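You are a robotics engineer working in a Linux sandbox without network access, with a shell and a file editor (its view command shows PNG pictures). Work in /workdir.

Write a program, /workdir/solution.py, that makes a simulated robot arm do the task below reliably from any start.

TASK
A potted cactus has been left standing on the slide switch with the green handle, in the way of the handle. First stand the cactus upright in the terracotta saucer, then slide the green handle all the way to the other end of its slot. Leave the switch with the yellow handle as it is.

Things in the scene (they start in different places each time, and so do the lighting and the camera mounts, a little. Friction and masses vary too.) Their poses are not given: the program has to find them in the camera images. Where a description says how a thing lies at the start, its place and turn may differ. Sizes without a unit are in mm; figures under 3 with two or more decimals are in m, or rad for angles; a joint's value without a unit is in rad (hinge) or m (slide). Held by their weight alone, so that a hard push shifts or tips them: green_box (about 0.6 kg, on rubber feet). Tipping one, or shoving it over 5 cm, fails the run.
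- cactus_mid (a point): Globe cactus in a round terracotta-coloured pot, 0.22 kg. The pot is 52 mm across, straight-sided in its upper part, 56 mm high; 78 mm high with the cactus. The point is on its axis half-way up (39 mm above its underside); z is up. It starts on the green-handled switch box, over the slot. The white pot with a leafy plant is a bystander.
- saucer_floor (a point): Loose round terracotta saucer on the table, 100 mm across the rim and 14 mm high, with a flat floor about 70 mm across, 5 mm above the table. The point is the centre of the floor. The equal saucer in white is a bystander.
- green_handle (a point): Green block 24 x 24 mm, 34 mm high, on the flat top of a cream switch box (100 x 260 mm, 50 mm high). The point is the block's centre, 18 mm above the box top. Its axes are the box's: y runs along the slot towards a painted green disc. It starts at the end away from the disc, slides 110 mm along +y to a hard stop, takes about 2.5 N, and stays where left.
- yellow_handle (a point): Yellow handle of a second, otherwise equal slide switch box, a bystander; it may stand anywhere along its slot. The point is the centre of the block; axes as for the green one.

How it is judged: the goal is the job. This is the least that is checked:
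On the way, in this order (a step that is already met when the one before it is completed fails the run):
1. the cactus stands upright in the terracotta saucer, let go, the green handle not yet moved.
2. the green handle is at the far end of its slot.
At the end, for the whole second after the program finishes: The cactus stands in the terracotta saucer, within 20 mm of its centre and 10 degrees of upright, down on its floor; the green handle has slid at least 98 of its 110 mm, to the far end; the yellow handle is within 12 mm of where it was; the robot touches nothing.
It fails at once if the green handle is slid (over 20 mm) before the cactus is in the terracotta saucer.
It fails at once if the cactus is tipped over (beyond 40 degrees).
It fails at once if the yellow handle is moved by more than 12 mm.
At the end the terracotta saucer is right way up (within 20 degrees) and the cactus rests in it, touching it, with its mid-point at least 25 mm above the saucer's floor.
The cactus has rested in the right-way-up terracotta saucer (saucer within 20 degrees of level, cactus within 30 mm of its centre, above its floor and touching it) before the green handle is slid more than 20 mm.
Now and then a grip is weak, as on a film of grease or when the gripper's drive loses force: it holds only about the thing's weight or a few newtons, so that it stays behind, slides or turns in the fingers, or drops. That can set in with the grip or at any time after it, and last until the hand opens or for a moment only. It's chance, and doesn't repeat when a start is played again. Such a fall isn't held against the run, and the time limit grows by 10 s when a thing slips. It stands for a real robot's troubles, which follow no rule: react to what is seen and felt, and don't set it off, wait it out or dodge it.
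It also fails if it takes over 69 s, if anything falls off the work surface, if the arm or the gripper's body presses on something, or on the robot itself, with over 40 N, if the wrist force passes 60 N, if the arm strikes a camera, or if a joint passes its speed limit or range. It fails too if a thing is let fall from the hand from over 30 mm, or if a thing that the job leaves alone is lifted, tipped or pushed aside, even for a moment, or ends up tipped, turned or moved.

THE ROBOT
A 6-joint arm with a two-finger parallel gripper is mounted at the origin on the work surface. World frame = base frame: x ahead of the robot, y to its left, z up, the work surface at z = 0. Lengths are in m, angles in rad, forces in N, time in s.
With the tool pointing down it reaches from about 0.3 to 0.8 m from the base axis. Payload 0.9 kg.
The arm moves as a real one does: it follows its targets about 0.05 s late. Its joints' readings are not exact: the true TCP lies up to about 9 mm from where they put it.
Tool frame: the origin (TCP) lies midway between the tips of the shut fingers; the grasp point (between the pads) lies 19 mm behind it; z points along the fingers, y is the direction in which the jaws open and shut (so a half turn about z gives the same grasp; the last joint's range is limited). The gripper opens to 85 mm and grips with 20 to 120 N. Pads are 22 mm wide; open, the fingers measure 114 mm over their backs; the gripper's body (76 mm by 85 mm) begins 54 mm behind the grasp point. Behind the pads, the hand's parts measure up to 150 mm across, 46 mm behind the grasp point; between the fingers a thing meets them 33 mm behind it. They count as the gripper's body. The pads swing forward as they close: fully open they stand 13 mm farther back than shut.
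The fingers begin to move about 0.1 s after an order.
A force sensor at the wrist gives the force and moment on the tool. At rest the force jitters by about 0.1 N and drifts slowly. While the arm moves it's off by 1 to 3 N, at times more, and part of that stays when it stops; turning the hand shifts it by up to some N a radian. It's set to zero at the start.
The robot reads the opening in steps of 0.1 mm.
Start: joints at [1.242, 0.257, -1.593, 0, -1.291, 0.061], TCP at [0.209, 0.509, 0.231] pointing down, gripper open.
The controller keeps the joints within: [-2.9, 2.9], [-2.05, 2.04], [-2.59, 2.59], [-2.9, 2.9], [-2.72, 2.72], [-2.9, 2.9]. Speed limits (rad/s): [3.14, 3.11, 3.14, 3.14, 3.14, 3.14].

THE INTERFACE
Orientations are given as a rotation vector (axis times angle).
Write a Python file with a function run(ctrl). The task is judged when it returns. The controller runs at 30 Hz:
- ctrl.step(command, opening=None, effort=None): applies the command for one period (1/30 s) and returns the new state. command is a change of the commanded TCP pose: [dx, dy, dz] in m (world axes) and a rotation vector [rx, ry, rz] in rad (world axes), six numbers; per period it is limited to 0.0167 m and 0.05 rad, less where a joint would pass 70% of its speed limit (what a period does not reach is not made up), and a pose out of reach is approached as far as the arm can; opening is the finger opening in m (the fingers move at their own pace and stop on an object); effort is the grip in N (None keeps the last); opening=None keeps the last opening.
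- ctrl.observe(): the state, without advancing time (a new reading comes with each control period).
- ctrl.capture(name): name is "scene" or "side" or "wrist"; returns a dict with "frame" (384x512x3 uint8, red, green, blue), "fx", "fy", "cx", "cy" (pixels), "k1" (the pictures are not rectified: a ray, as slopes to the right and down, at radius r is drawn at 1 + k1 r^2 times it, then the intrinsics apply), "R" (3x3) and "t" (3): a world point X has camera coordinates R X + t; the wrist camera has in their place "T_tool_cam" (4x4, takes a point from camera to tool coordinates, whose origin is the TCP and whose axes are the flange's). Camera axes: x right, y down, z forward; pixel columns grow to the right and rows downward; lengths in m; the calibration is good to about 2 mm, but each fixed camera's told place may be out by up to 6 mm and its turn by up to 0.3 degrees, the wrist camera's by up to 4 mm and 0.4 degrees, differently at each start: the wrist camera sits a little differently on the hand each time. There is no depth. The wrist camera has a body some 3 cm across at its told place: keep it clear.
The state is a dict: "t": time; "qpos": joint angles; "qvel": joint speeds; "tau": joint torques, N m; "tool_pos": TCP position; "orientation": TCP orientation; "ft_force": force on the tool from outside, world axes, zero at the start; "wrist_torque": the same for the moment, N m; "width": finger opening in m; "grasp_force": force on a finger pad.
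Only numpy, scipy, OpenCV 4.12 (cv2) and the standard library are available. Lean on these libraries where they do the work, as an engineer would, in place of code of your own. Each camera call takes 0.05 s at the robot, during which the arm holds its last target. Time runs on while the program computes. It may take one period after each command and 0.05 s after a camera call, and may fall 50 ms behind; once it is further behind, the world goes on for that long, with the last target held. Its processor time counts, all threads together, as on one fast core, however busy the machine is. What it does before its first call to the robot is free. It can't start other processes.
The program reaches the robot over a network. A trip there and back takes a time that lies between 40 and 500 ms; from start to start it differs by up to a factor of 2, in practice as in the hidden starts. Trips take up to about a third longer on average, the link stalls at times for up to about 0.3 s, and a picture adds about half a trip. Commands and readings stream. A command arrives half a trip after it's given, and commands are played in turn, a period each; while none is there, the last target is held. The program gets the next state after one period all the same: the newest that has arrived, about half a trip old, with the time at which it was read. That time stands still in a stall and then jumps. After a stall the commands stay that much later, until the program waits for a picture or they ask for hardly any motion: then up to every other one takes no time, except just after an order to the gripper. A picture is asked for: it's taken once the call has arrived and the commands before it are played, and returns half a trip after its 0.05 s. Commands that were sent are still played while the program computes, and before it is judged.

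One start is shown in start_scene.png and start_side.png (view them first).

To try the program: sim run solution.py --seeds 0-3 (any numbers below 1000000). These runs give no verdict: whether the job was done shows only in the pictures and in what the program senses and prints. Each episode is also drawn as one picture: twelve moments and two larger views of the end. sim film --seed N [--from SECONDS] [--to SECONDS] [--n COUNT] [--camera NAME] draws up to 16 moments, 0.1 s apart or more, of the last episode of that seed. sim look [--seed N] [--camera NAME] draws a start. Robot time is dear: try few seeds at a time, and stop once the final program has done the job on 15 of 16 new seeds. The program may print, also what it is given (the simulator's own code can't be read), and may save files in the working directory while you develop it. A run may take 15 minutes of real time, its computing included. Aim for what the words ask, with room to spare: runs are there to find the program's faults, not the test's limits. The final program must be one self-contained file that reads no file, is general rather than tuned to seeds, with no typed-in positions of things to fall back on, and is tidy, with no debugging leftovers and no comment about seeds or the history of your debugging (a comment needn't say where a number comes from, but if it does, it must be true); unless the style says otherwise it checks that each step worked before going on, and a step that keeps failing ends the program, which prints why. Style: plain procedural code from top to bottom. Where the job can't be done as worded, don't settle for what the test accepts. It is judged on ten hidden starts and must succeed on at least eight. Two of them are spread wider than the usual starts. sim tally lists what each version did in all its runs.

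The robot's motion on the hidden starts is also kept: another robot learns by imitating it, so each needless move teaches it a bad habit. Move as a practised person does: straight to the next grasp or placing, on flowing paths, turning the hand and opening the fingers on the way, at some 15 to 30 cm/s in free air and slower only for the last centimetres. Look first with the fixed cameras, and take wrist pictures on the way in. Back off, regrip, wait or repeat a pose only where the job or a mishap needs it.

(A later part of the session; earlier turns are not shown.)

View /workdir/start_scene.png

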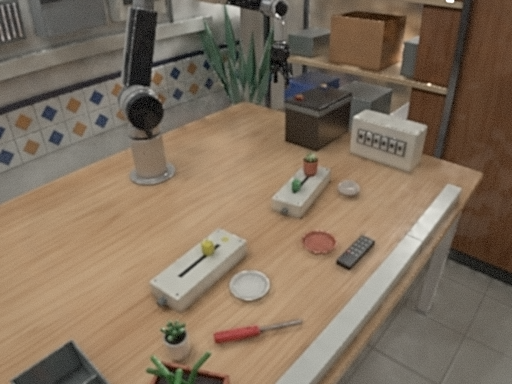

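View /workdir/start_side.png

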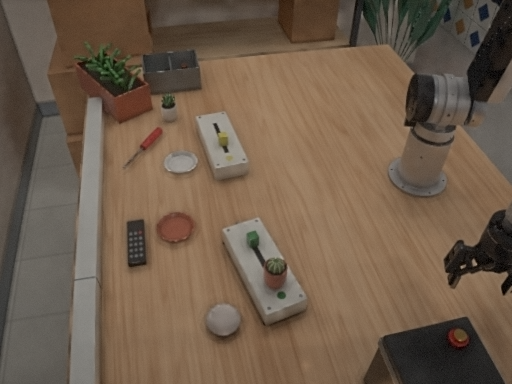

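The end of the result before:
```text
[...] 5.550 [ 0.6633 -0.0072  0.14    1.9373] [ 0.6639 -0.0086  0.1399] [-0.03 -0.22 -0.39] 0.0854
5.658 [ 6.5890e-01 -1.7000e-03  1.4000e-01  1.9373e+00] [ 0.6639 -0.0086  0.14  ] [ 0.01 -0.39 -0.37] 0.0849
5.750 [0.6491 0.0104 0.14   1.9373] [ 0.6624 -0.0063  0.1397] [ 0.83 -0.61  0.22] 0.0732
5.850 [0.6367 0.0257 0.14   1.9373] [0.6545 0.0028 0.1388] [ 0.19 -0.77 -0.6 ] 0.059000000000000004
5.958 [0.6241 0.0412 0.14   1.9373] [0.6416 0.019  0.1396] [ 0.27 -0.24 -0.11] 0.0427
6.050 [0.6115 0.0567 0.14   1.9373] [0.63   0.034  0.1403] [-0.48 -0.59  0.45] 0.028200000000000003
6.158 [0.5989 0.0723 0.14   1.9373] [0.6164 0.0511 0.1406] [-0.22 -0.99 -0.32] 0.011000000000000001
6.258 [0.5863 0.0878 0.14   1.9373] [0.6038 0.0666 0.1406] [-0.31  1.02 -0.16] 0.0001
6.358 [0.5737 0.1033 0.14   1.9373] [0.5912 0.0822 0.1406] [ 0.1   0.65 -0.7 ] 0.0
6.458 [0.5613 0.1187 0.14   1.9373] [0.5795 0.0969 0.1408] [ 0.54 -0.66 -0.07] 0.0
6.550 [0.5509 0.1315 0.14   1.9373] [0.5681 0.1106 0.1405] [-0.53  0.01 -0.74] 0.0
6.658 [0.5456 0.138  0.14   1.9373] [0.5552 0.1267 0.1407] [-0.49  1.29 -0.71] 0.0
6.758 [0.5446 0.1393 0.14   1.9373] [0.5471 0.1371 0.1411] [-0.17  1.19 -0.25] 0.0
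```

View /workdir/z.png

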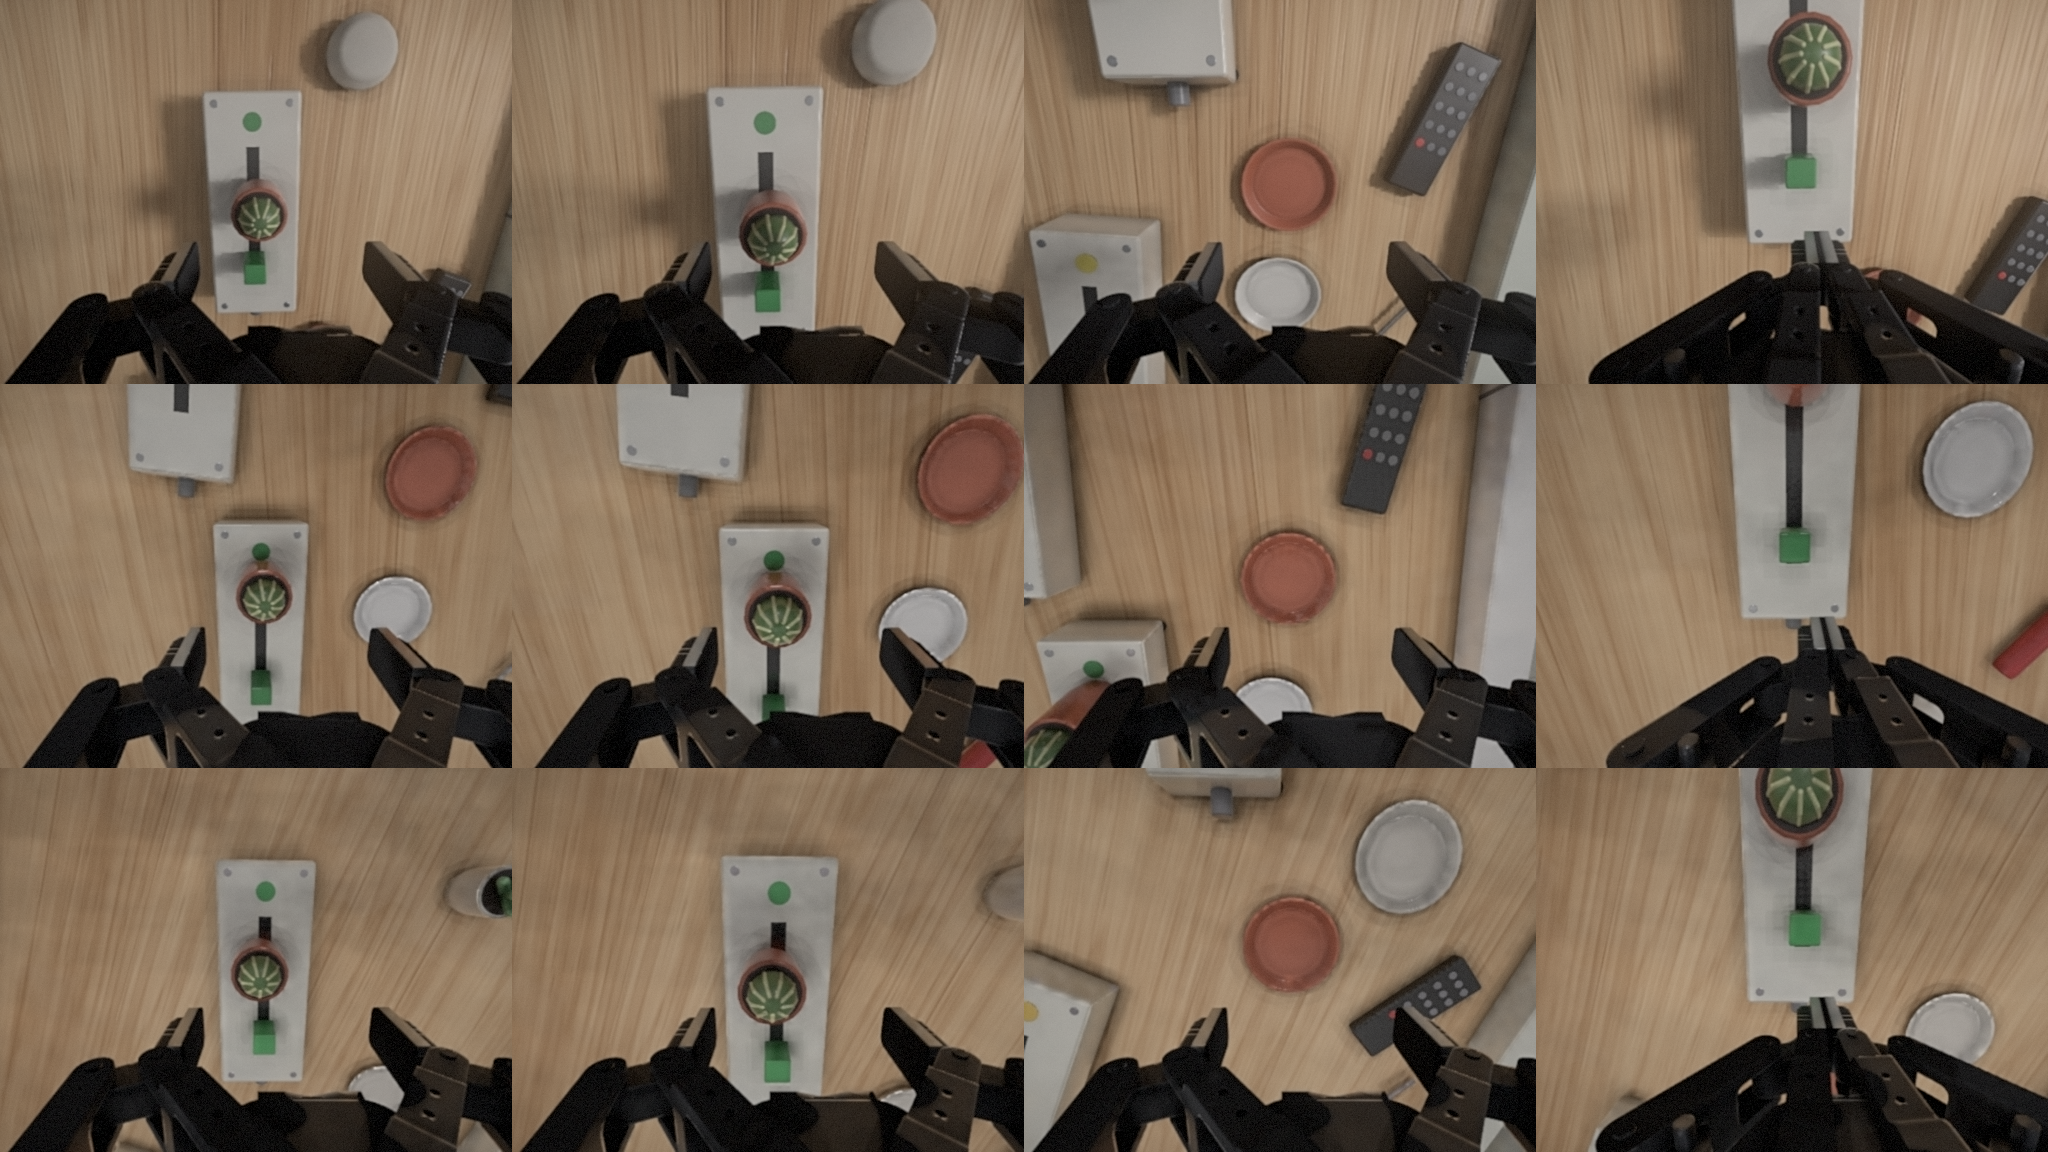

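```bash
cd /workdir; sed -i 's|    view\["pale"\] = .*|    view["pale"] = b / (r + 10)|; s|pale = np.mean(\[plan(v, "pale", BOX_TOP, 1) for v in views\], axis=0)|pale = np.mean([sample(v, "pale", at(GRID, BOX_TOP)) > 0.74 for v in views], axis=0, dtype=np.float32)|' base.py
cat > fit.py <<'E'

def ring(radius, z, y=0.0, x=0.0):
    return at(radius * unit(np.linspace(0, 2 * np.pi, 36, endpoint=False)) + [x, y], z)

def block(length, width, low, high, x=0.0):
    return np.array([[x + i * length / 2, j * width / 2, z] for i in (-1, 1) for j in (-1, 1) for z in (low, high)])

def wristview(v,state):
    tool = Rotation.from_rotvec(state["orientation"]).as_matrix()
    mount = np.asarray(v["T_tool_cam"])
    v["R"] = (tool @ mount[:3, :3]).T
    v["t"] = -v["R"] @ (state["tool_pos"] + tool @ mount[:3, 3])
    return add_colours(v)

def placed(points, pose):
    c, s = np.cos(pose[3]), np.sin(pose[3])
    return points @ np.array([[c, s, 0], [-s, c, 0], [0, 0, 1]]) + pose[:3]

def outline_edges(view, colour, points, pose, reach):
    uv = project(view, placed(points, pose))
    hull = cv2.convexHull(uv.astype(np.float32), returnPoints=False)[:, 0]
    hull = np.append(hull, hull[0])
    sides = np.diff(uv[hull], axis=0)
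    arc = np.append(0, np.cumsum(np.linalg.norm(sides, axis=1)))
    marks = (np.arange(48) + 0.5) / 48 * arc[-1]
    model = np.column_stack([np.interp(marks, arc, axis) for axis in points[hull].T])
    normal = sides[np.searchsorted(arc, marks) - 1][:, ::-1] * [1, -1]
    normal /= np.linalg.norm(normal, axis=1, keepdims=True)
    offsets = np.arange(-reach - 1.5, reach + 1.6, 0.5)
    lines = project(view, placed(model, pose))[:, None] + offsets[:, None] * normal[:, None]
    profile = cv2.remap(view[colour], lines.astype(np.float32), None, cv2.INTER_LINEAR, borderMode=cv2.BORDER_REPLICATE)
    fall = profile[:, :-6] - profile[:, 6:]
    best = fall.argmax(1)
    good = (fall.max(1) > EDGE[colour]) & (best > 0) & (best < fall.shape[1] - 1)
    return model[good], lines[np.arange(48), best + 3][good], normal[good]
EDGE=dict(red=.03,green=.05,pale=.06)

def fit_outline(view, parts, pose, free, reaches=(10, 6, 3)):
    pose = np.array(pose, float)
    for reach in reaches:
        found = [outline_edges(view, colour, points, pose, reach) for colour, points in parts]
        model, edge, normal = map(np.concatenate, zip(*found))
        if len(model) < 10:
            return pose, 0.0
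        def misfit(values):
            pose[free] = values
            return ((project(view, placed(model, pose)) - edge) * normal).sum(1)
        pose[free] = least_squares(misfit, pose[free], loss="cauchy", f_scale=reach / 3, x_scale=0.01, max_nfev=12).x
    DBG.append((edge,[project(view,placed(p,pose)) for _,p in parts]))
    return pose, (np.abs(misfit(pose[free])) < 1.5).sum() / (48 * len(parts))
DBG=[]
E
cat > t2.py <<'E'
exec(open('base.py').read()+open('fit.py').read())
import pickle,time
ims=[]
POT=np.vstack([ring(.026,.056),ring(.026,.028),ring(.019,0)])
SAU=np.vstack([ring(.05,.014),ring(.04,0)])
for j in (1,2,3):
    d=pickle.load(open(f'd/e{j}.pkl','rb'));h,th,p,sa=d['est']; row=[]
    for k in (0,2,3):
        v=wristview(*d['pics'][k][:2]); DBG.clear(); t=time.process_time()
        if k<3:
            box,q=fit_outline(v,[('pale',block(.26,.1,-.046,0,.055))],[*h,.05,th],[0,1,2,3],(20,10,5,3))
            di,q1=fit_outline(v,[('green',ring(.009,0,x=.157))],box,[0,1])
            ha,q2=fit_outline(v,[('green',block(.024,.024,.001,.035))],box,[0,1])
            pot,q3=fit_outline(v,[('red',POT)],[*p,box[2],0],[0,1],(20,10,5,3))
            rel=lambda a:np.round([(a-box)[:2]@unit(box[3]),(a-box)[:2]@unit(box[3]+np.pi/2)],4)
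            print(j,k,box.round(4),(box[:2]-h).round(3),rel(di),rel(ha),pot[:2].round(4),(pot[:2]-p).round(3),np.round([q,q1,q2,q3],2),time.process_time()-t)
        else:
            s,q=fit_outline(v,[('red',SAU)],[*sa,0,0],[0,1,2],(20,10,5,3)); print(s.round(4),sa,q)
        im=cv2.resize(v['frame'][...,::-1],None,fx=3,fy=3,interpolation=cv2.INTER_CUBIC)
        for e,ms in DBG:
            for m in ms: cv2.polylines(im,[cv2.convexHull((m*3+1).round().astype(np.int32))],True,(255,255,0))
            for u in e: cv2.circle(im,tuple((u*3+1).round().astype(int)),1,(255,0,255),-1)
        row.append(im[230:1050,560:1020])
    ims.append(row)
cv2.imwrite('z.png',np.vstack([np.hstack([r[0] for r in ims]+[ims[0][2]]),np.hstack([r[1] for r in ims]+[ims[1][2]])]))
E
python3 t2.py
```

View /workdir/z.png

```text
1 0 [0.5678 0.1432 0.046  1.6389] [-0.008 -0.009] [-0.0017  0.    ] [0.0012 0.0005] [0.5735 0.2404] [-0.006  0.004] [1.   1.   0.42 0.  ] 0.020881468000000014
1 2 [0.5679 0.1433 0.0461 1.6363] [-0.008 -0.009] [-0.0015  0.0001] [ 0.0018 -0.0012] [0.5722 0.237 ] [-0.008  0.001] [0.83 1.   0.52 0.12] 0.02695699000000007
[ 0.6756 -0.0225 -0.0055  0.    ] [ 0.684 -0.02 ] 1.0
2 0 [ 0.501  -0.1743  0.0463  1.4812] [-0.015 -0.002] [-0.0014 -0.0001] [0.0031 0.0007] [ 0.5198 -0.0297] [-0.004  0.006] [0.83 1.   0.5  0.  ] 0.02332720899999985
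2 2 [ 0.5008 -0.1736  0.045   1.4795] [-0.015 -0.002] [-0.0024 -0.0002] [ 0.0002 -0.0023] [ 0.5161 -0.0469] [-0.008 -0.011] [0.71 1.   0.29 0.19] 0.029107991000000055
[ 0.7111  0.043  -0.0059  0.    ] [0.72  0.052] 0.9791666666666666
3 0 [0.5263 0.1704 0.0473 1.9262] [-0.006 -0.002] [-0.0021 -0.0002] [ 0.0008 -0.0012] [0.4918 0.2474] [-0.008 -0.013] [1.   1.   0.56 0.58] 0.026051629999999992
3 2 [0.5257 0.1704 0.0456 1.9251] [-0.006 -0.002] [-0.0023 -0.0003] [-0.0006 -0.0013] [0.4915 0.2468] [-0.009 -0.013] [0.85 1.   0.62 0.52] 0.028245100999999995
[ 0.6573 -0.0036 -0.0064  0.    ] [ 0.664 -0.008] 0.875
```

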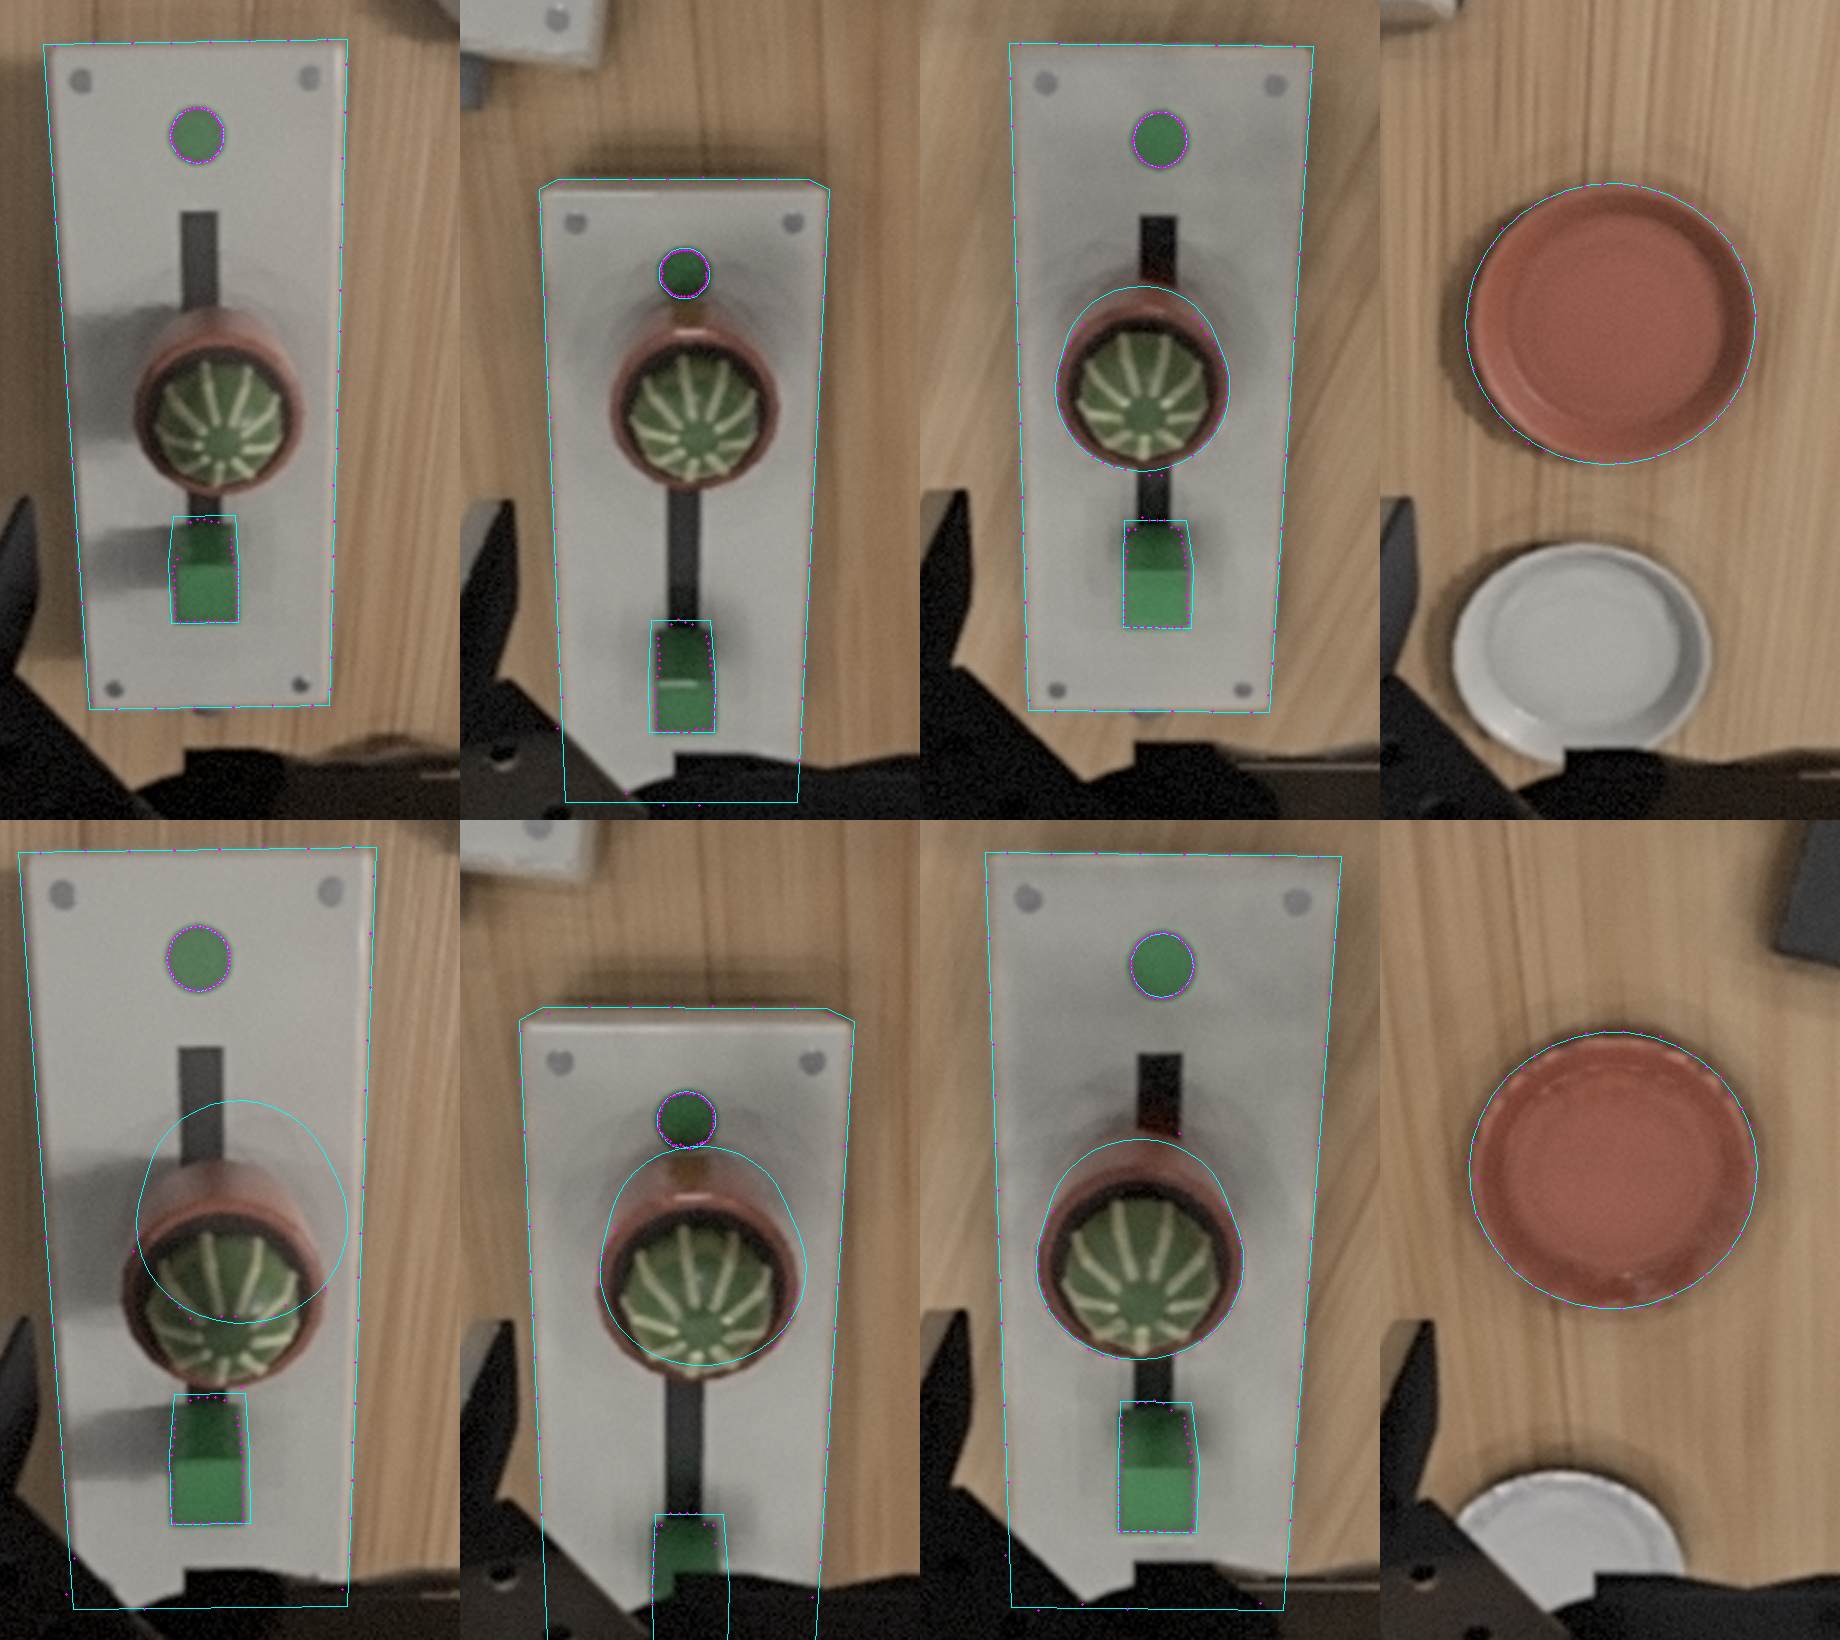

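```bash
cd /workdir; cat > solution.py <<'E'
"""Stand the cactus in the terracotta saucer, then push the green handle to the far end of its slot.

A pose is [x, y, z, yaw]. The hand always points down; its yaw is the heading of the tool's x axis,
the side the wrist camera is on. The switch's pose is that of the point of the box top under the
handle's starting place, heading along the slot.
"""
import cv2
import numpy as np
from scipy.ndimage import maximum_filter
from scipy.optimize import least_squares
from scipy.spatial.transform import Rotation

# The things (m)
BOX_TOP = 0.050
TRAVEL = 0.110
DISC_AHEAD = 0.155          # from the handle's starting place to the green disc
POT_WIDTH = 0.052
POT_RIM = 0.056
SAUCER_FLOOR = 0.005

# The motion (m, m/s, rad, N)
DT = 1 / 30
FAST, CARRY, NEAR, CREEP = 0.28, 0.20, 0.08, 0.015
TURN_RATE = 1.0
WRIST_RANGE = 2.75          # largest yaw from the arm's bearing that the last joint is asked for
LOOK_HEIGHT = 0.190
CARRY_HEIGHT = 0.140
GRIP_HEIGHT = 0.035         # TCP above the pot's underside
PUSH_HEIGHT = 0.016         # TCP above the box top
OPEN, RELEASE, SHUT = 0.085, 0.070, 0.004
GRIP_FORCE = 35
BUMP = 10                   # a force that free motion never shows
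TRIES = 4

# Plan views of the work area
CELL = 0.004
GRID = np.stack(np.meshgrid(np.arange(0.1, 0.9, CELL), np.arange(-0.64, 0.64, CELL), indexing="ij"), -1)

# Least fall of each colour measure that counts as an edge
EDGE = {"red": 0.03, "green": 0.05, "pale": 0.06}


# ---------------------------------------------------------------- geometry

def unit(heading):
    return np.stack([np.cos(heading), np.sin(heading)], -1)


def at(xy, z):
    return np.concatenate([xy, np.full(xy.shape[:-1] + (1,), z)], -1)


def ring(radius, z, x=0.0):
    return at(radius * unit(np.linspace(0, 2 * np.pi, 36, endpoint=False)) + [x, 0], z)


def block(length, width, low, high, x=0.0):
    return np.array([[x + i * length / 2, j * width / 2, z] for i in (-1, 1) for j in (-1, 1) for z in (low, high)])


def placed(points, pose):
    c, s = np.cos(pose[3]), np.sin(pose[3])
    return points @ np.array([[c, s, 0], [-s, c, 0], [0, 0, 1]]) + pose[:3]


def square(centre, half, step):
    """Points of a level square lattice around a centre."""
    offsets = np.arange(-half, half + step / 2, step)
    return centre + at(np.stack(np.meshgrid(offsets, offsets), -1).reshape(-1, 2), 0)


# ---------------------------------------------------------------- pictures

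def look(ctrl, name):
    """Take a picture; add the colour measures and, for the wrist camera, its place in the world."""
    view = dict(ctrl.capture(name))
    if name == "wrist":
        state = ctrl.observe()
        tool = Rotation.from_rotvec(state["orientation"]).as_matrix()
        mount = np.asarray(view["T_tool_cam"])
        view["R"] = (tool @ mount[:3, :3]).T
        view["t"] = -view["R"] @ (state["tool_pos"] + tool @ mount[:3, 3])
    r, g, b = cv2.split(cv2.GaussianBlur(view["frame"].astype(np.float32), (0, 0), 0.8))
    total = r + g + b + 30
    red = (r - 2 * g + b) / total
    view["red"] = red - np.median(red[::4, ::4])
    view["green"] = (g - r) / total
    view["pale"] = b / (r + 10)
    view["rim"] = 0.1 * np.log(r + 10) - view["green"]
    return view


def project(view, points):
    cam = points @ view["R"].T + view["t"]
    slope = cam[..., :2] / cam[..., 2:]
    slope = slope * (1 + view["k1"] * np.minimum(slope[..., :1] ** 2 + slope[..., 1:] ** 2, 2))
    return slope * [view["fx"], view["fy"]] + [view["cx"], view["cy"]]


def sample(view, colour, points):
    return cv2.remap(view[colour], project(view, points).astype(np.float32), None, cv2.INTER_LINEAR)


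# ---------------------------------------------------------------- fixed cameras

def plans(views, colour, z, none, full):
    """For each view, how much of a colour (0 to 1) shows on the level plane at height z."""
    return np.array([np.clip((sample(v, colour, at(GRID, z)) - none) / (full - none), 0, 1) for v in views])


def blur(plan, size):
    return cv2.GaussianBlur(plan, (0, 0), size / CELL)


def lookup(plan, xy):
    columns_rows = ((xy - GRID[0, 0]) / CELL)[..., ::-1]
    return cv2.remap(plan, np.ascontiguousarray(columns_rows, np.float32), None, cv2.INTER_LINEAR)


def find_switch_and_pot(views):
    """The green handle with a cream box top around it and the disc and the pot ahead of it."""
    green = [blur(plan, 0.006) for plan in plans(views, "green", BOX_TOP + 0.020, 0, 0.10)]
    handles = green[0] * green[1] + 0.1 * (green[0] + green[1])
    discs = blur(plans(views, "green", BOX_TOP, -0.02, 0.06).sum(0), 0.008)
    pots = np.prod([blur(plan, 0.008) for plan in plans(views, "red", BOX_TOP + 0.028, 0, 0.07)], axis=0)
    tops = plans(views, "pale", BOX_TOP, 0.68, 0.76).mean(0)
    headings = np.radians(np.arange(360.0))
    ahead, left = unit(headings)[:, None], unit(headings + np.pi / 2)[:, None]
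    along = np.arange(-0.06, 0.18, 0.01)[:, None]
    peaks = (handles == maximum_filter(handles, 7)) & (handles > 0.03)
    best, switch = 0.0, None
    for handle, strength in zip(GRID[peaks], handles[peaks]):
        top = np.mean([lookup(tops, handle + along * ahead + side * left).mean(1) for side in (-0.035, 0.035)], 0)
        disc = lookup(discs, handle + DISC_AHEAD * ahead)[:, 0]
        pot = lookup(pots, handle + along[along[:, 0] > 0.035] * ahead).max(1)
        score = strength * top ** 2 * (0.1 + disc) * (0.1 + pot)
        if score.max() > best:
            best, switch = score.max(), np.r_[handle, BOX_TOP, headings[score.argmax()]]
    if best < 0.01:
        return None, None
    pots *= np.linalg.norm(GRID - switch[:2] - 0.09 * unit(switch[3]), axis=-1) < 0.08
    return switch, GRID.reshape(-1, 2)[pots.argmax()]


def find_saucer(views):
    """A terracotta disc of the saucer's size on the table; the screwdriver's stronger red doesn't count."""
    radius = np.linalg.norm(np.mgrid[-17:18, -17:18], axis=0) * CELL
    inside, around = radius < 0.046, (radius > 0.054) & (radius < 0.068)
    kernel = (inside / inside.sum() - around / around.sum()).astype(np.float32)
    terracotta = plans(views, "red", 0.010, 0, 0.06) - plans(views, "red", 0.010, 0.20, 0.26)
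    score = cv2.filter2D(terracotta.mean(0), -1, kernel)
    return GRID.reshape(-1, 2)[score.argmax()] if score.max() > 0.4 else None


def find_obstacles(views):
    """Plans of the switch boxes and of the taller green and yellow things (handles, leaves)."""
    boxes = blur(plans(views, "pale", BOX_TOP, 0.68, 0.76).min(0), 0.004)
    tall = blur(plans(views, "red", 0.075, -0.04, -0.08).min(0), 0.004)
    return boxes, maximum_filter(tall, 9)


# ---------------------------------------------------------------- wrist camera

def outline_edges(view, colour, points, pose, reach):
    """Pair points on a convex shape's outline with the colour edges found within reach pixels of them."""
    uv = project(view, placed(points, pose))
    hull = cv2.convexHull(uv.astype(np.float32), returnPoints=False)[:, 0]
    hull = np.append(hull, hull[0])
    sides = np.diff(uv[hull], axis=0)
    arc = np.append(0, np.cumsum(np.linalg.norm(sides, axis=1)))
    marks = (np.arange(48) + 0.5) / 48 * arc[-1]
    model = np.column_stack([np.interp(marks, arc, axis) for axis in points[hull].T])
    normal = sides[np.searchsorted(arc, marks) - 1][:, ::-1] * [1, -1]
    normal /= np.linalg.norm(normal, axis=1, keepdims=True)
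    offsets = np.arange(-reach - 1.5, reach + 1.6, 0.5)
    lines = project(view, placed(model, pose))[:, None] + offsets[:, None] * normal[:, None]
    profile = cv2.remap(view[colour], lines.astype(np.float32), None, cv2.INTER_LINEAR,
                        borderMode=cv2.BORDER_REPLICATE)
    fall = profile[:, :-6] - profile[:, 6:]
    best = fall.argmax(1)
    good = (fall.max(1) > EDGE[colour]) & (best > 0) & (best < fall.shape[1] - 1)
    return model[good], lines[np.arange(len(marks)), best + 3][good], normal[good], len(marks)


def fit_outline(view, colour, points, guess, free):
    """Fit the free parts of a convex shape's pose to a picture; None if too little of the outline agrees."""
    pose = np.array(guess, float)
    for reach in (24, 12, 6, 3):
        model, edge, normal, sought = outline_edges(view, colour, points, pose, reach)
        if len(model) < 10:
            return None

        def misfit(values):
            pose[free] = values
            return ((project(view, placed(model, pose)) - edge) * normal).sum(1)

        fit = least_squares(misfit, pose[free], loss="cauchy", f_scale=reach / 3, x_scale=0.01, max_nfev=12)
        pose[free] = fit.x
    return pose if (np.abs(fit.fun) < 2).sum() > 0.35 * sought else None


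def fit_switch(view, guess):
    return fit_outline(view, "pale", block(0.260, 0.100, -0.046, 0, TRAVEL / 2), guess, [0, 1, 2, 3])


def fit_saucer(view, guess, table):
    pose = fit_outline(view, "red", np.vstack([ring(0.050, 0.014), ring(0.040, 0)]), [*guess, table, 0], [0, 1])
    return None if pose is None else pose[:2]


def best_pot(view, bases):
    """Of the places for the pot's underside, the one showing a terracotta rim around dark soil, and its score."""
    rim, soil = (sample(view, "rim", bases[:, None] + ring(radius, POT_RIM)) for radius in (0.0245, 0.0205))
    score = np.clip(rim - soil, -0.1, 0.15).mean(1)
    return bases[score.argmax()], score.max()


def fit_pot(view, guess, floors, spread):
    """The underside of the upright pot, sought on each of the floors around a guess; None if not seen."""
    base, _ = best_pot(view, np.vstack([square(np.r_[guess, z], spread, 0.002) for z in floors]))
    base, score = best_pot(view, square(base, 0.003, 0.0005))
    return base if score > 0.05 else None


def handle_travel(view, switch):
    """How far the handle is along its slot, measured from the green disc; None if either isn't seen."""
    disc = fit_outline(view, "green", ring(0.009, 0, DISC_AHEAD), switch, [0, 1])
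    places = np.arange(0, TRAVEL + 0.001, 0.002)
    tops = np.array([placed(square(np.array([x, 0, 0.035]), 0.014, 0.004), switch) for x in places])
    shape = block(0.024, 0.024, 0.001, 0.035)
    guess = switch + np.r_[places[sample(view, "green", tops).mean(1).argmax()] * unit(switch[3]), 0, 0]
    handle = fit_outline(view, "green", shape, guess, [0, 1])
    if handle is None:
        return None
    return (handle - (switch if disc is None else disc))[:2] @ unit(switch[3])


# ---------------------------------------------------------------- motion

def move(ctrl, hand, legs, opening=None, stop=None, ramp=0.35):
    """Follow (pose, speed) legs with rounded corners, updating the commanded pose `hand` in place.

    Returns the state at which stop(state) held, or None if the path was followed to its end.
    """
    points, times = [hand.copy()], [0.0]
    for goal, speed in legs:
        change = goal - points[-1]
        times.append(times[-1] + max(np.linalg.norm(change[:3]) / speed, abs(change[3]) / TURN_RATE, 1e-3))
        points.append(goal)
    clock = np.arange(0, times[-1] + DT, DT)
    window = np.hanning(round(ramp / DT) + 2)[1:-1]
    steps = [np.convolve(np.diff(np.interp(clock, times, axis)), window / window.sum())
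             for axis in np.transpose(points)]
    for step in np.transpose(steps):
        state = ctrl.step([*step[:3], 0, 0, step[3]], opening=opening, effort=GRIP_FORCE)
        hand += step
        if stop and stop(state):
            return state
    return None


def work_fingers(ctrl, opening, done):
    """Hold the arm still and move the fingers until done(state), for 1.5 s at most."""
    for _ in range(45):
        state = ctrl.step(np.zeros(6), opening=opening, effort=GRIP_FORCE)
        if done(state):
            break
    return state


def height(pose, z):
    return np.r_[pose[:2], z, pose[3]]


def pressed(ctrl, direction, force):
    """A test for a force on the tool along a direction, counted from the present reading."""
    rest = ctrl.observe()["ft_force"]
    return lambda state: (state["ft_force"] - rest) @ direction > force


def within_wrist_range(xy, yaw):
    bearing = np.arctan2(xy[1], xy[0])
    return bearing + np.clip((yaw - bearing + np.pi) % (2 * np.pi) - np.pi, -WRIST_RANGE, WRIST_RANGE)


def clear_yaw(obstacles, xy, on_box, wanted):
    """The yaw nearest the wanted one at which the open fingers have room around a pot standing at xy."""
    boxes, tall = obstacles
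    turns = np.radians(np.arange(-90, 91, 5))
    yaws = within_wrist_range(xy, wanted + turns)
    fingers = np.array([[x, side * y, 0] for x in (-0.015, 0, 0.015) for y in (0.038, 0.047, 0.056) for side in (-1, 1)])
    feet = np.array([placed(fingers, np.r_[xy, 0, yaw])[:, :2] for yaw in yaws])
    blocked = lookup(tall if on_box else np.maximum(boxes, tall), feet).max(1)
    return yaws[np.argmin(np.maximum(blocked, 0.4) + 0.15 * np.abs(turns))]


# ---------------------------------------------------------------- the steps

def grip_pot(ctrl, hand, base, yaw):
    """Come down around the pot and close on it. Returns the width gripped, or None if it isn't the pot's."""
    grasp = np.r_[base[:2], base[2] + GRIP_HEIGHT, yaw]
    legs = [(height(grasp, min(hand[2], base[2] + 0.095)), CARRY), (height(grasp, grasp[2] + 0.015), 0.15), (grasp, NEAR)]
    if move(ctrl, hand, legs, OPEN, pressed(ctrl, [0, 0, 1], BUMP)):
        return None
    state = work_fingers(ctrl, 0.0, lambda s: s["grasp_force"] > 0.7 * GRIP_FORCE or s["width"] < 0.040)
    return state["width"] if abs(state["width"] - POT_WIDTH) < 0.006 else None


def set_down(ctrl, hand, goal, doubt):
    """Lower the pot until its weight is borne, expected within doubt of the goal's height, and let go."""
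    legs = [(height(goal, min(hand[2], goal[2] + doubt + 0.035)), CARRY),
            (height(goal, min(hand[2], goal[2] + doubt)), NEAR), (height(goal, goal[2] - 0.008), CREEP)]
    move(ctrl, hand, legs, stop=pressed(ctrl, [0, 0, 1], 3.5), ramp=0.3)
    work_fingers(ctrl, RELEASE, lambda s: s["width"] > POT_WIDTH + 0.006)


def carry_pot(ctrl, hand, base, width, saucer, yaw, table):
    """Take the gripped pot to the saucer and stand it there. Returns where to look for it and if it got there."""
    top = table + CARRY_HEIGHT
    legs = [(height(hand, hand[2] + 0.010), NEAR), (height(hand, top), CARRY), (np.r_[saucer, top, yaw], CARRY)]
    lost = move(ctrl, hand, legs, stop=lambda s: s["width"] < width - 0.012)
    if lost:
        return lost["tool_pos"][:2], False
    view = look(ctrl, "wrist")
    seen = fit_saucer(view, saucer, table)
    saucer = saucer if seen is None else seen
    set_down(ctrl, hand, np.r_[saucer, table + SAUCER_FLOOR + GRIP_HEIGHT, yaw], 0.006)
    return saucer, True


def move_cactus(ctrl, hand, switch, pot, saucer, obstacles):
    """Step 1. Returns the switch's pose as the wrist camera saw it, and None or the reason for giving up."""
    yaw = within_wrist_range(pot, switch[3])
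    move(ctrl, hand, [(np.r_[pot, LOOK_HEIGHT, yaw], FAST)], OPEN)
    view = look(ctrl, "wrist")
    switch = fit_switch(view, switch)
    if switch is None:
        return None, "the wrist camera doesn't find the green switch box"
    table = switch[2] - BOX_TOP
    base = fit_pot(view, pot, [switch[2]], 0.030)
    for _ in range(TRIES):
        if base is None:
            return switch, "the cactus isn't seen standing upright"
        width = grip_pot(ctrl, hand, base, clear_yaw(obstacles, base[:2], base[2] > table + 0.02, hand[3]))
        pot, delivered = base[:2], False
        if width:
            yaw = clear_yaw(obstacles, saucer, False, hand[3])
            pot, delivered = carry_pot(ctrl, hand, base, width, saucer, yaw, table)
        if delivered:
            saucer = pot
            move(ctrl, hand, [(height(hand, table + CARRY_HEIGHT), CARRY)], RELEASE)
        else:
            print("The cactus is not in the hand; looking for it again.")
            move(ctrl, hand, [(np.r_[pot, LOOK_HEIGHT, hand[3]], CARRY)], OPEN)
        view = look(ctrl, "wrist")
        base = fit_pot(view, pot, [table + SAUCER_FLOOR] if delivered else [table, switch[2]], 0.03 if delivered else 0.07)
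        seen = fit_saucer(view, saucer, table)
        saucer = saucer if seen is None else seen
        if base is not None and np.linalg.norm(base[:2] - saucer) < 0.012:
            print(f"The cactus stands {1000 * np.linalg.norm(base[:2] - saucer):.0f} mm from the saucer's centre.")
            return switch, None
    return switch, f"the cactus isn't in the saucer after {TRIES} tries"


def slide_handle(ctrl, hand, switch):
    """Step 2: push the handle to its stop with the shut fingers. Returns None or the reason for giving up."""
    ahead = unit(switch[3])
    yaw = within_wrist_range(switch[:2], switch[3])
    skew = abs(np.sin(yaw - switch[3]))
    behind = 0.012 + 0.011 * np.sqrt(1 - skew ** 2) + 0.009 * skew    # TCP to the handle's centre when they touch
    low, high = switch[2] + PUSH_HEIGHT, switch[2] - BOX_TOP + CARRY_HEIGHT

    def pushing(travel, z=low):
        return np.r_[switch[:2] + (travel - behind) * ahead, z, yaw]

    travel = 0.0
    for _ in range(TRIES):
        start = travel - 0.014
        legs = [(pushing(start, high), FAST), (pushing(start, low + 0.025), CARRY), (pushing(start), NEAR)]
        if not move(ctrl, hand, legs, SHUT, pressed(ctrl, [0, 0, 1], BUMP)):
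            legs = [(pushing(travel + 0.003), 0.05), (pushing(max(travel + 0.003, TRAVEL - 0.007)), 0.12),
                    (pushing(TRAVEL + 0.006), CREEP)]
            move(ctrl, hand, legs, stop=pressed(ctrl, np.r_[-ahead, 0], 6), ramp=0.3)
        away = hand - np.r_[0.008 * ahead, -0.004, 0]
        move(ctrl, hand, [(away, NEAR), (height(away, high), CARRY)])
        travel = handle_travel(look(ctrl, "wrist"), switch)
        if travel is None:
            return "the green handle isn't seen after the push"
        print(f"The green handle is {1000 * travel:.0f} mm along its slot.")
        if travel > TRAVEL - 0.005:
            return None
    return f"the green handle isn't at the end of its slot after {TRIES} pushes"


def run(ctrl):
    for _ in range(TRIES):
        views = [look(ctrl, "scene"), look(ctrl, "side")]
        switch, pot = find_switch_and_pot(views)
        saucer = find_saucer(views)
        if switch is not None and saucer is not None:
            break
    else:
        print("Stopped: the fixed cameras don't find the green switch and the terracotta saucer.")
        return

    state = ctrl.observe()
    x_axis = Rotation.from_rotvec(state["orientation"]).apply([1, 0, 0])
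    hand = np.r_[state["tool_pos"], np.arctan2(x_axis[1], x_axis[0])]

    switch, trouble = move_cactus(ctrl, hand, switch, pot, saucer, find_obstacles(views))
    if trouble is None:
        trouble = slide_handle(ctrl, hand, switch)
    print("Done." if trouble is None else f"Stopped: {trouble}.")
E
cat > off.py <<'E'
import pickle,numpy as np,cv2,time
import solution as S
class C:
    def __init__(s,v,st=None): s.v,s.st=v,st
    def capture(s,n): return s.v
    def observe(s): return s.st
def view(v,st=None): return S.look(C(v,st),'wrist' if 'T_tool_cam' in v else 'x')
E
cat > t3.py <<'E'
from off import *
ims=[]
for j in range(20):
    d=pickle.load(open(f'd/g{j}.pkl','rb'));t=time.process_time()
    vs=[view(d[n]) for n in('scene','side')]
    sw,p=S.find_switch_and_pot(vs); sa=S.find_saucer(vs); ob=S.find_obstacles(vs)
    print(j,sw.round(3),p.round(3),sa.round(3),np.degrees([S.clear_yaw(ob,p,True,sw[3])-sw[3],S.clear_yaw(ob,sa,False,sw[3])-sw[3]]).round(),round(time.process_time()-t,2))
    im=(np.dstack([ob[0],ob[1],ob[0]*0])*255).astype(np.uint8)
    for q,r in((sa,12),(p,6)): cv2.circle(im,tuple(((q-S.GRID[0,0])/S.CELL)[::-1].astype(int)),r,(0,0,255))
    ims.append(im)
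cv2.imwrite('z.png',np.vstack([np.hstack(ims[i:i+5]) for i in range(0,20,5)]))
for j in (1,2,3):
    d=pickle.load(open(f'd/e{j}.pkl','rb'));h,th,p,sa=d['est']
    for k in (0,2,4):
        v=view(*d['pics'][k][:2]); t=time.process_time()
        if k<4: sw=S.fit_switch(v,[*h,.05,th])
        b=S.fit_pot(v,p,[sw[2]],.03); print(j,k,sw.round(4),b,b is not None and S.best_pot(v,b[None])[1],S.handle_travel(v,sw),time.process_time()-t)
E
python3 t3.py
```

View /workdir/z.png

```text
0 [ 0.44  -0.22   0.05   1.152] [ 0.48  -0.124] [ 0.652 -0.068] [-0.  0.] 0.09
1 [0.576 0.152 0.05  1.623] [0.58  0.236] [ 0.684 -0.02 ] [0. 0.] 0.07
2 [ 0.516 -0.172  0.05   1.484] [ 0.524 -0.036] [0.72  0.052] [0. 0.] 0.07
3 [0.532 0.172 0.05  1.937] [0.5  0.26] [ 0.664 -0.008] [0. 0.] 0.07
4 [ 0.552 -0.172  0.05   1.204] [ 0.592 -0.056] [0.652 0.108] [0. 0.] 0.07
5 [0.524 0.064 0.05  1.187] [0.556 0.18 ] [ 0.624 -0.2  ] [-0. -0.] 0.07
6 [ 0.6   -0.348  0.05   1.693] [ 0.588 -0.256] [0.624 0.184] [0. 0.] 0.06
7 [0.496 0.232 0.05  1.658] [0.484 0.348] [ 0.676 -0.028] [ 0. -0.] 0.06
8 [ 0.548 -0.1    0.05   1.676] [0.548 0.02 ] [ 0.68 -0.04] [-0. -0.] 0.06
9 [0.596 0.056 0.05  1.833] [0.572 0.144] [0.692 0.188] [0. 0.] 0.06
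10 [ 0.464 -0.328  0.05   1.117] [ 0.52  -0.212] [0.648 0.204] [0. 0.] 0.06
11 [ 0.336 -0.308  0.05   0.942] [ 0.412 -0.208] [0.68  0.224] [0. 0.] 0.06
12 [0.448 0.036 0.05  1.466] [0.468 0.148] [ 0.576 -0.04 ] [0. 0.] 0.07
13 [0.46  0.212 0.05  1.518] [0.476 0.328] [ 0.592 -0.116] [ 0. -0.] 0.07
14 [0.428 0.056 0.05  1.414] [0.444 0.136] [ 0.708 -0.08 ] [0. 0.] 0.07
15 [ 0.468 -0.12   0.05   1.117] [ 0.524 -0.02 ] [0.636 0.268] [-0.  0.] 0.08
16 [0.42  0.156 0.05  1.78 ] [0.404 0.284] [ 0.664 -0.168] [-0.  0.] 0.07
17 [ 0.412 -0.16   0.05   1.239] [ 0.436 -0.076] [ 0.64  -0.268] [-0.  0.] 0.07
18 [0.392 0.072 0.05  1.152] [0.432 0.168] [0.616 0.04 ] [0. 0.] 0.08
19 [0.4   0.216 0.05  1.536] [0.4   0.344] [0.696 0.18 ] [ 0. -0.] 0.07
1 0 [0.5678 0.1432 0.0462 1.6387] [0.568      0.217      0.04620802] 0.0769459 0.0008852893502456274 0.02783897099999999
1 2 [0.5679 0.1433 0.046  1.636 ] [0.5685     0.2175     0.04603982] 0.09514524 0.0010158708699939383 0.02908258099999994
1 4 [0.5679 0.1433 0.046  1.636 ] [0.568      0.22       0.04603982] 0.106377184 0.003104756897205579 0.013973376000000037
2 0 [ 0.501  -0.1742  0.0457  1.4815] [ 0.5145     -0.052       0.04574981] 0.07651709 0.002464924052006264 0.029004271000000248
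2 2 [ 0.5011 -0.1735  0.0451  1.4827] [ 0.5145    -0.0515     0.0451076] 0.09258002 None 0.03135651199999989
2 4 [ 0.5011 -0.1735  0.0451  1.4827] None False 0.003171693483832842 0.014323006000000138
3 0 [0.5262 0.1703 0.0471 1.9266] [0.492      0.247      0.04712954] 0.07874282 0.0008167975383575216 0.029377720000000274
3 2 [0.5257 0.1704 0.0457 1.9257] [0.4915     0.247      0.04574605] 0.10148427 -0.0003453577195131088 0.027445360999999835
3 4 [0.5257 0.1704 0.0457 1.9257] [0.49       0.2515     0.04574605] 0.086668715 0.0019195763137634543 0.013461695000000162
```

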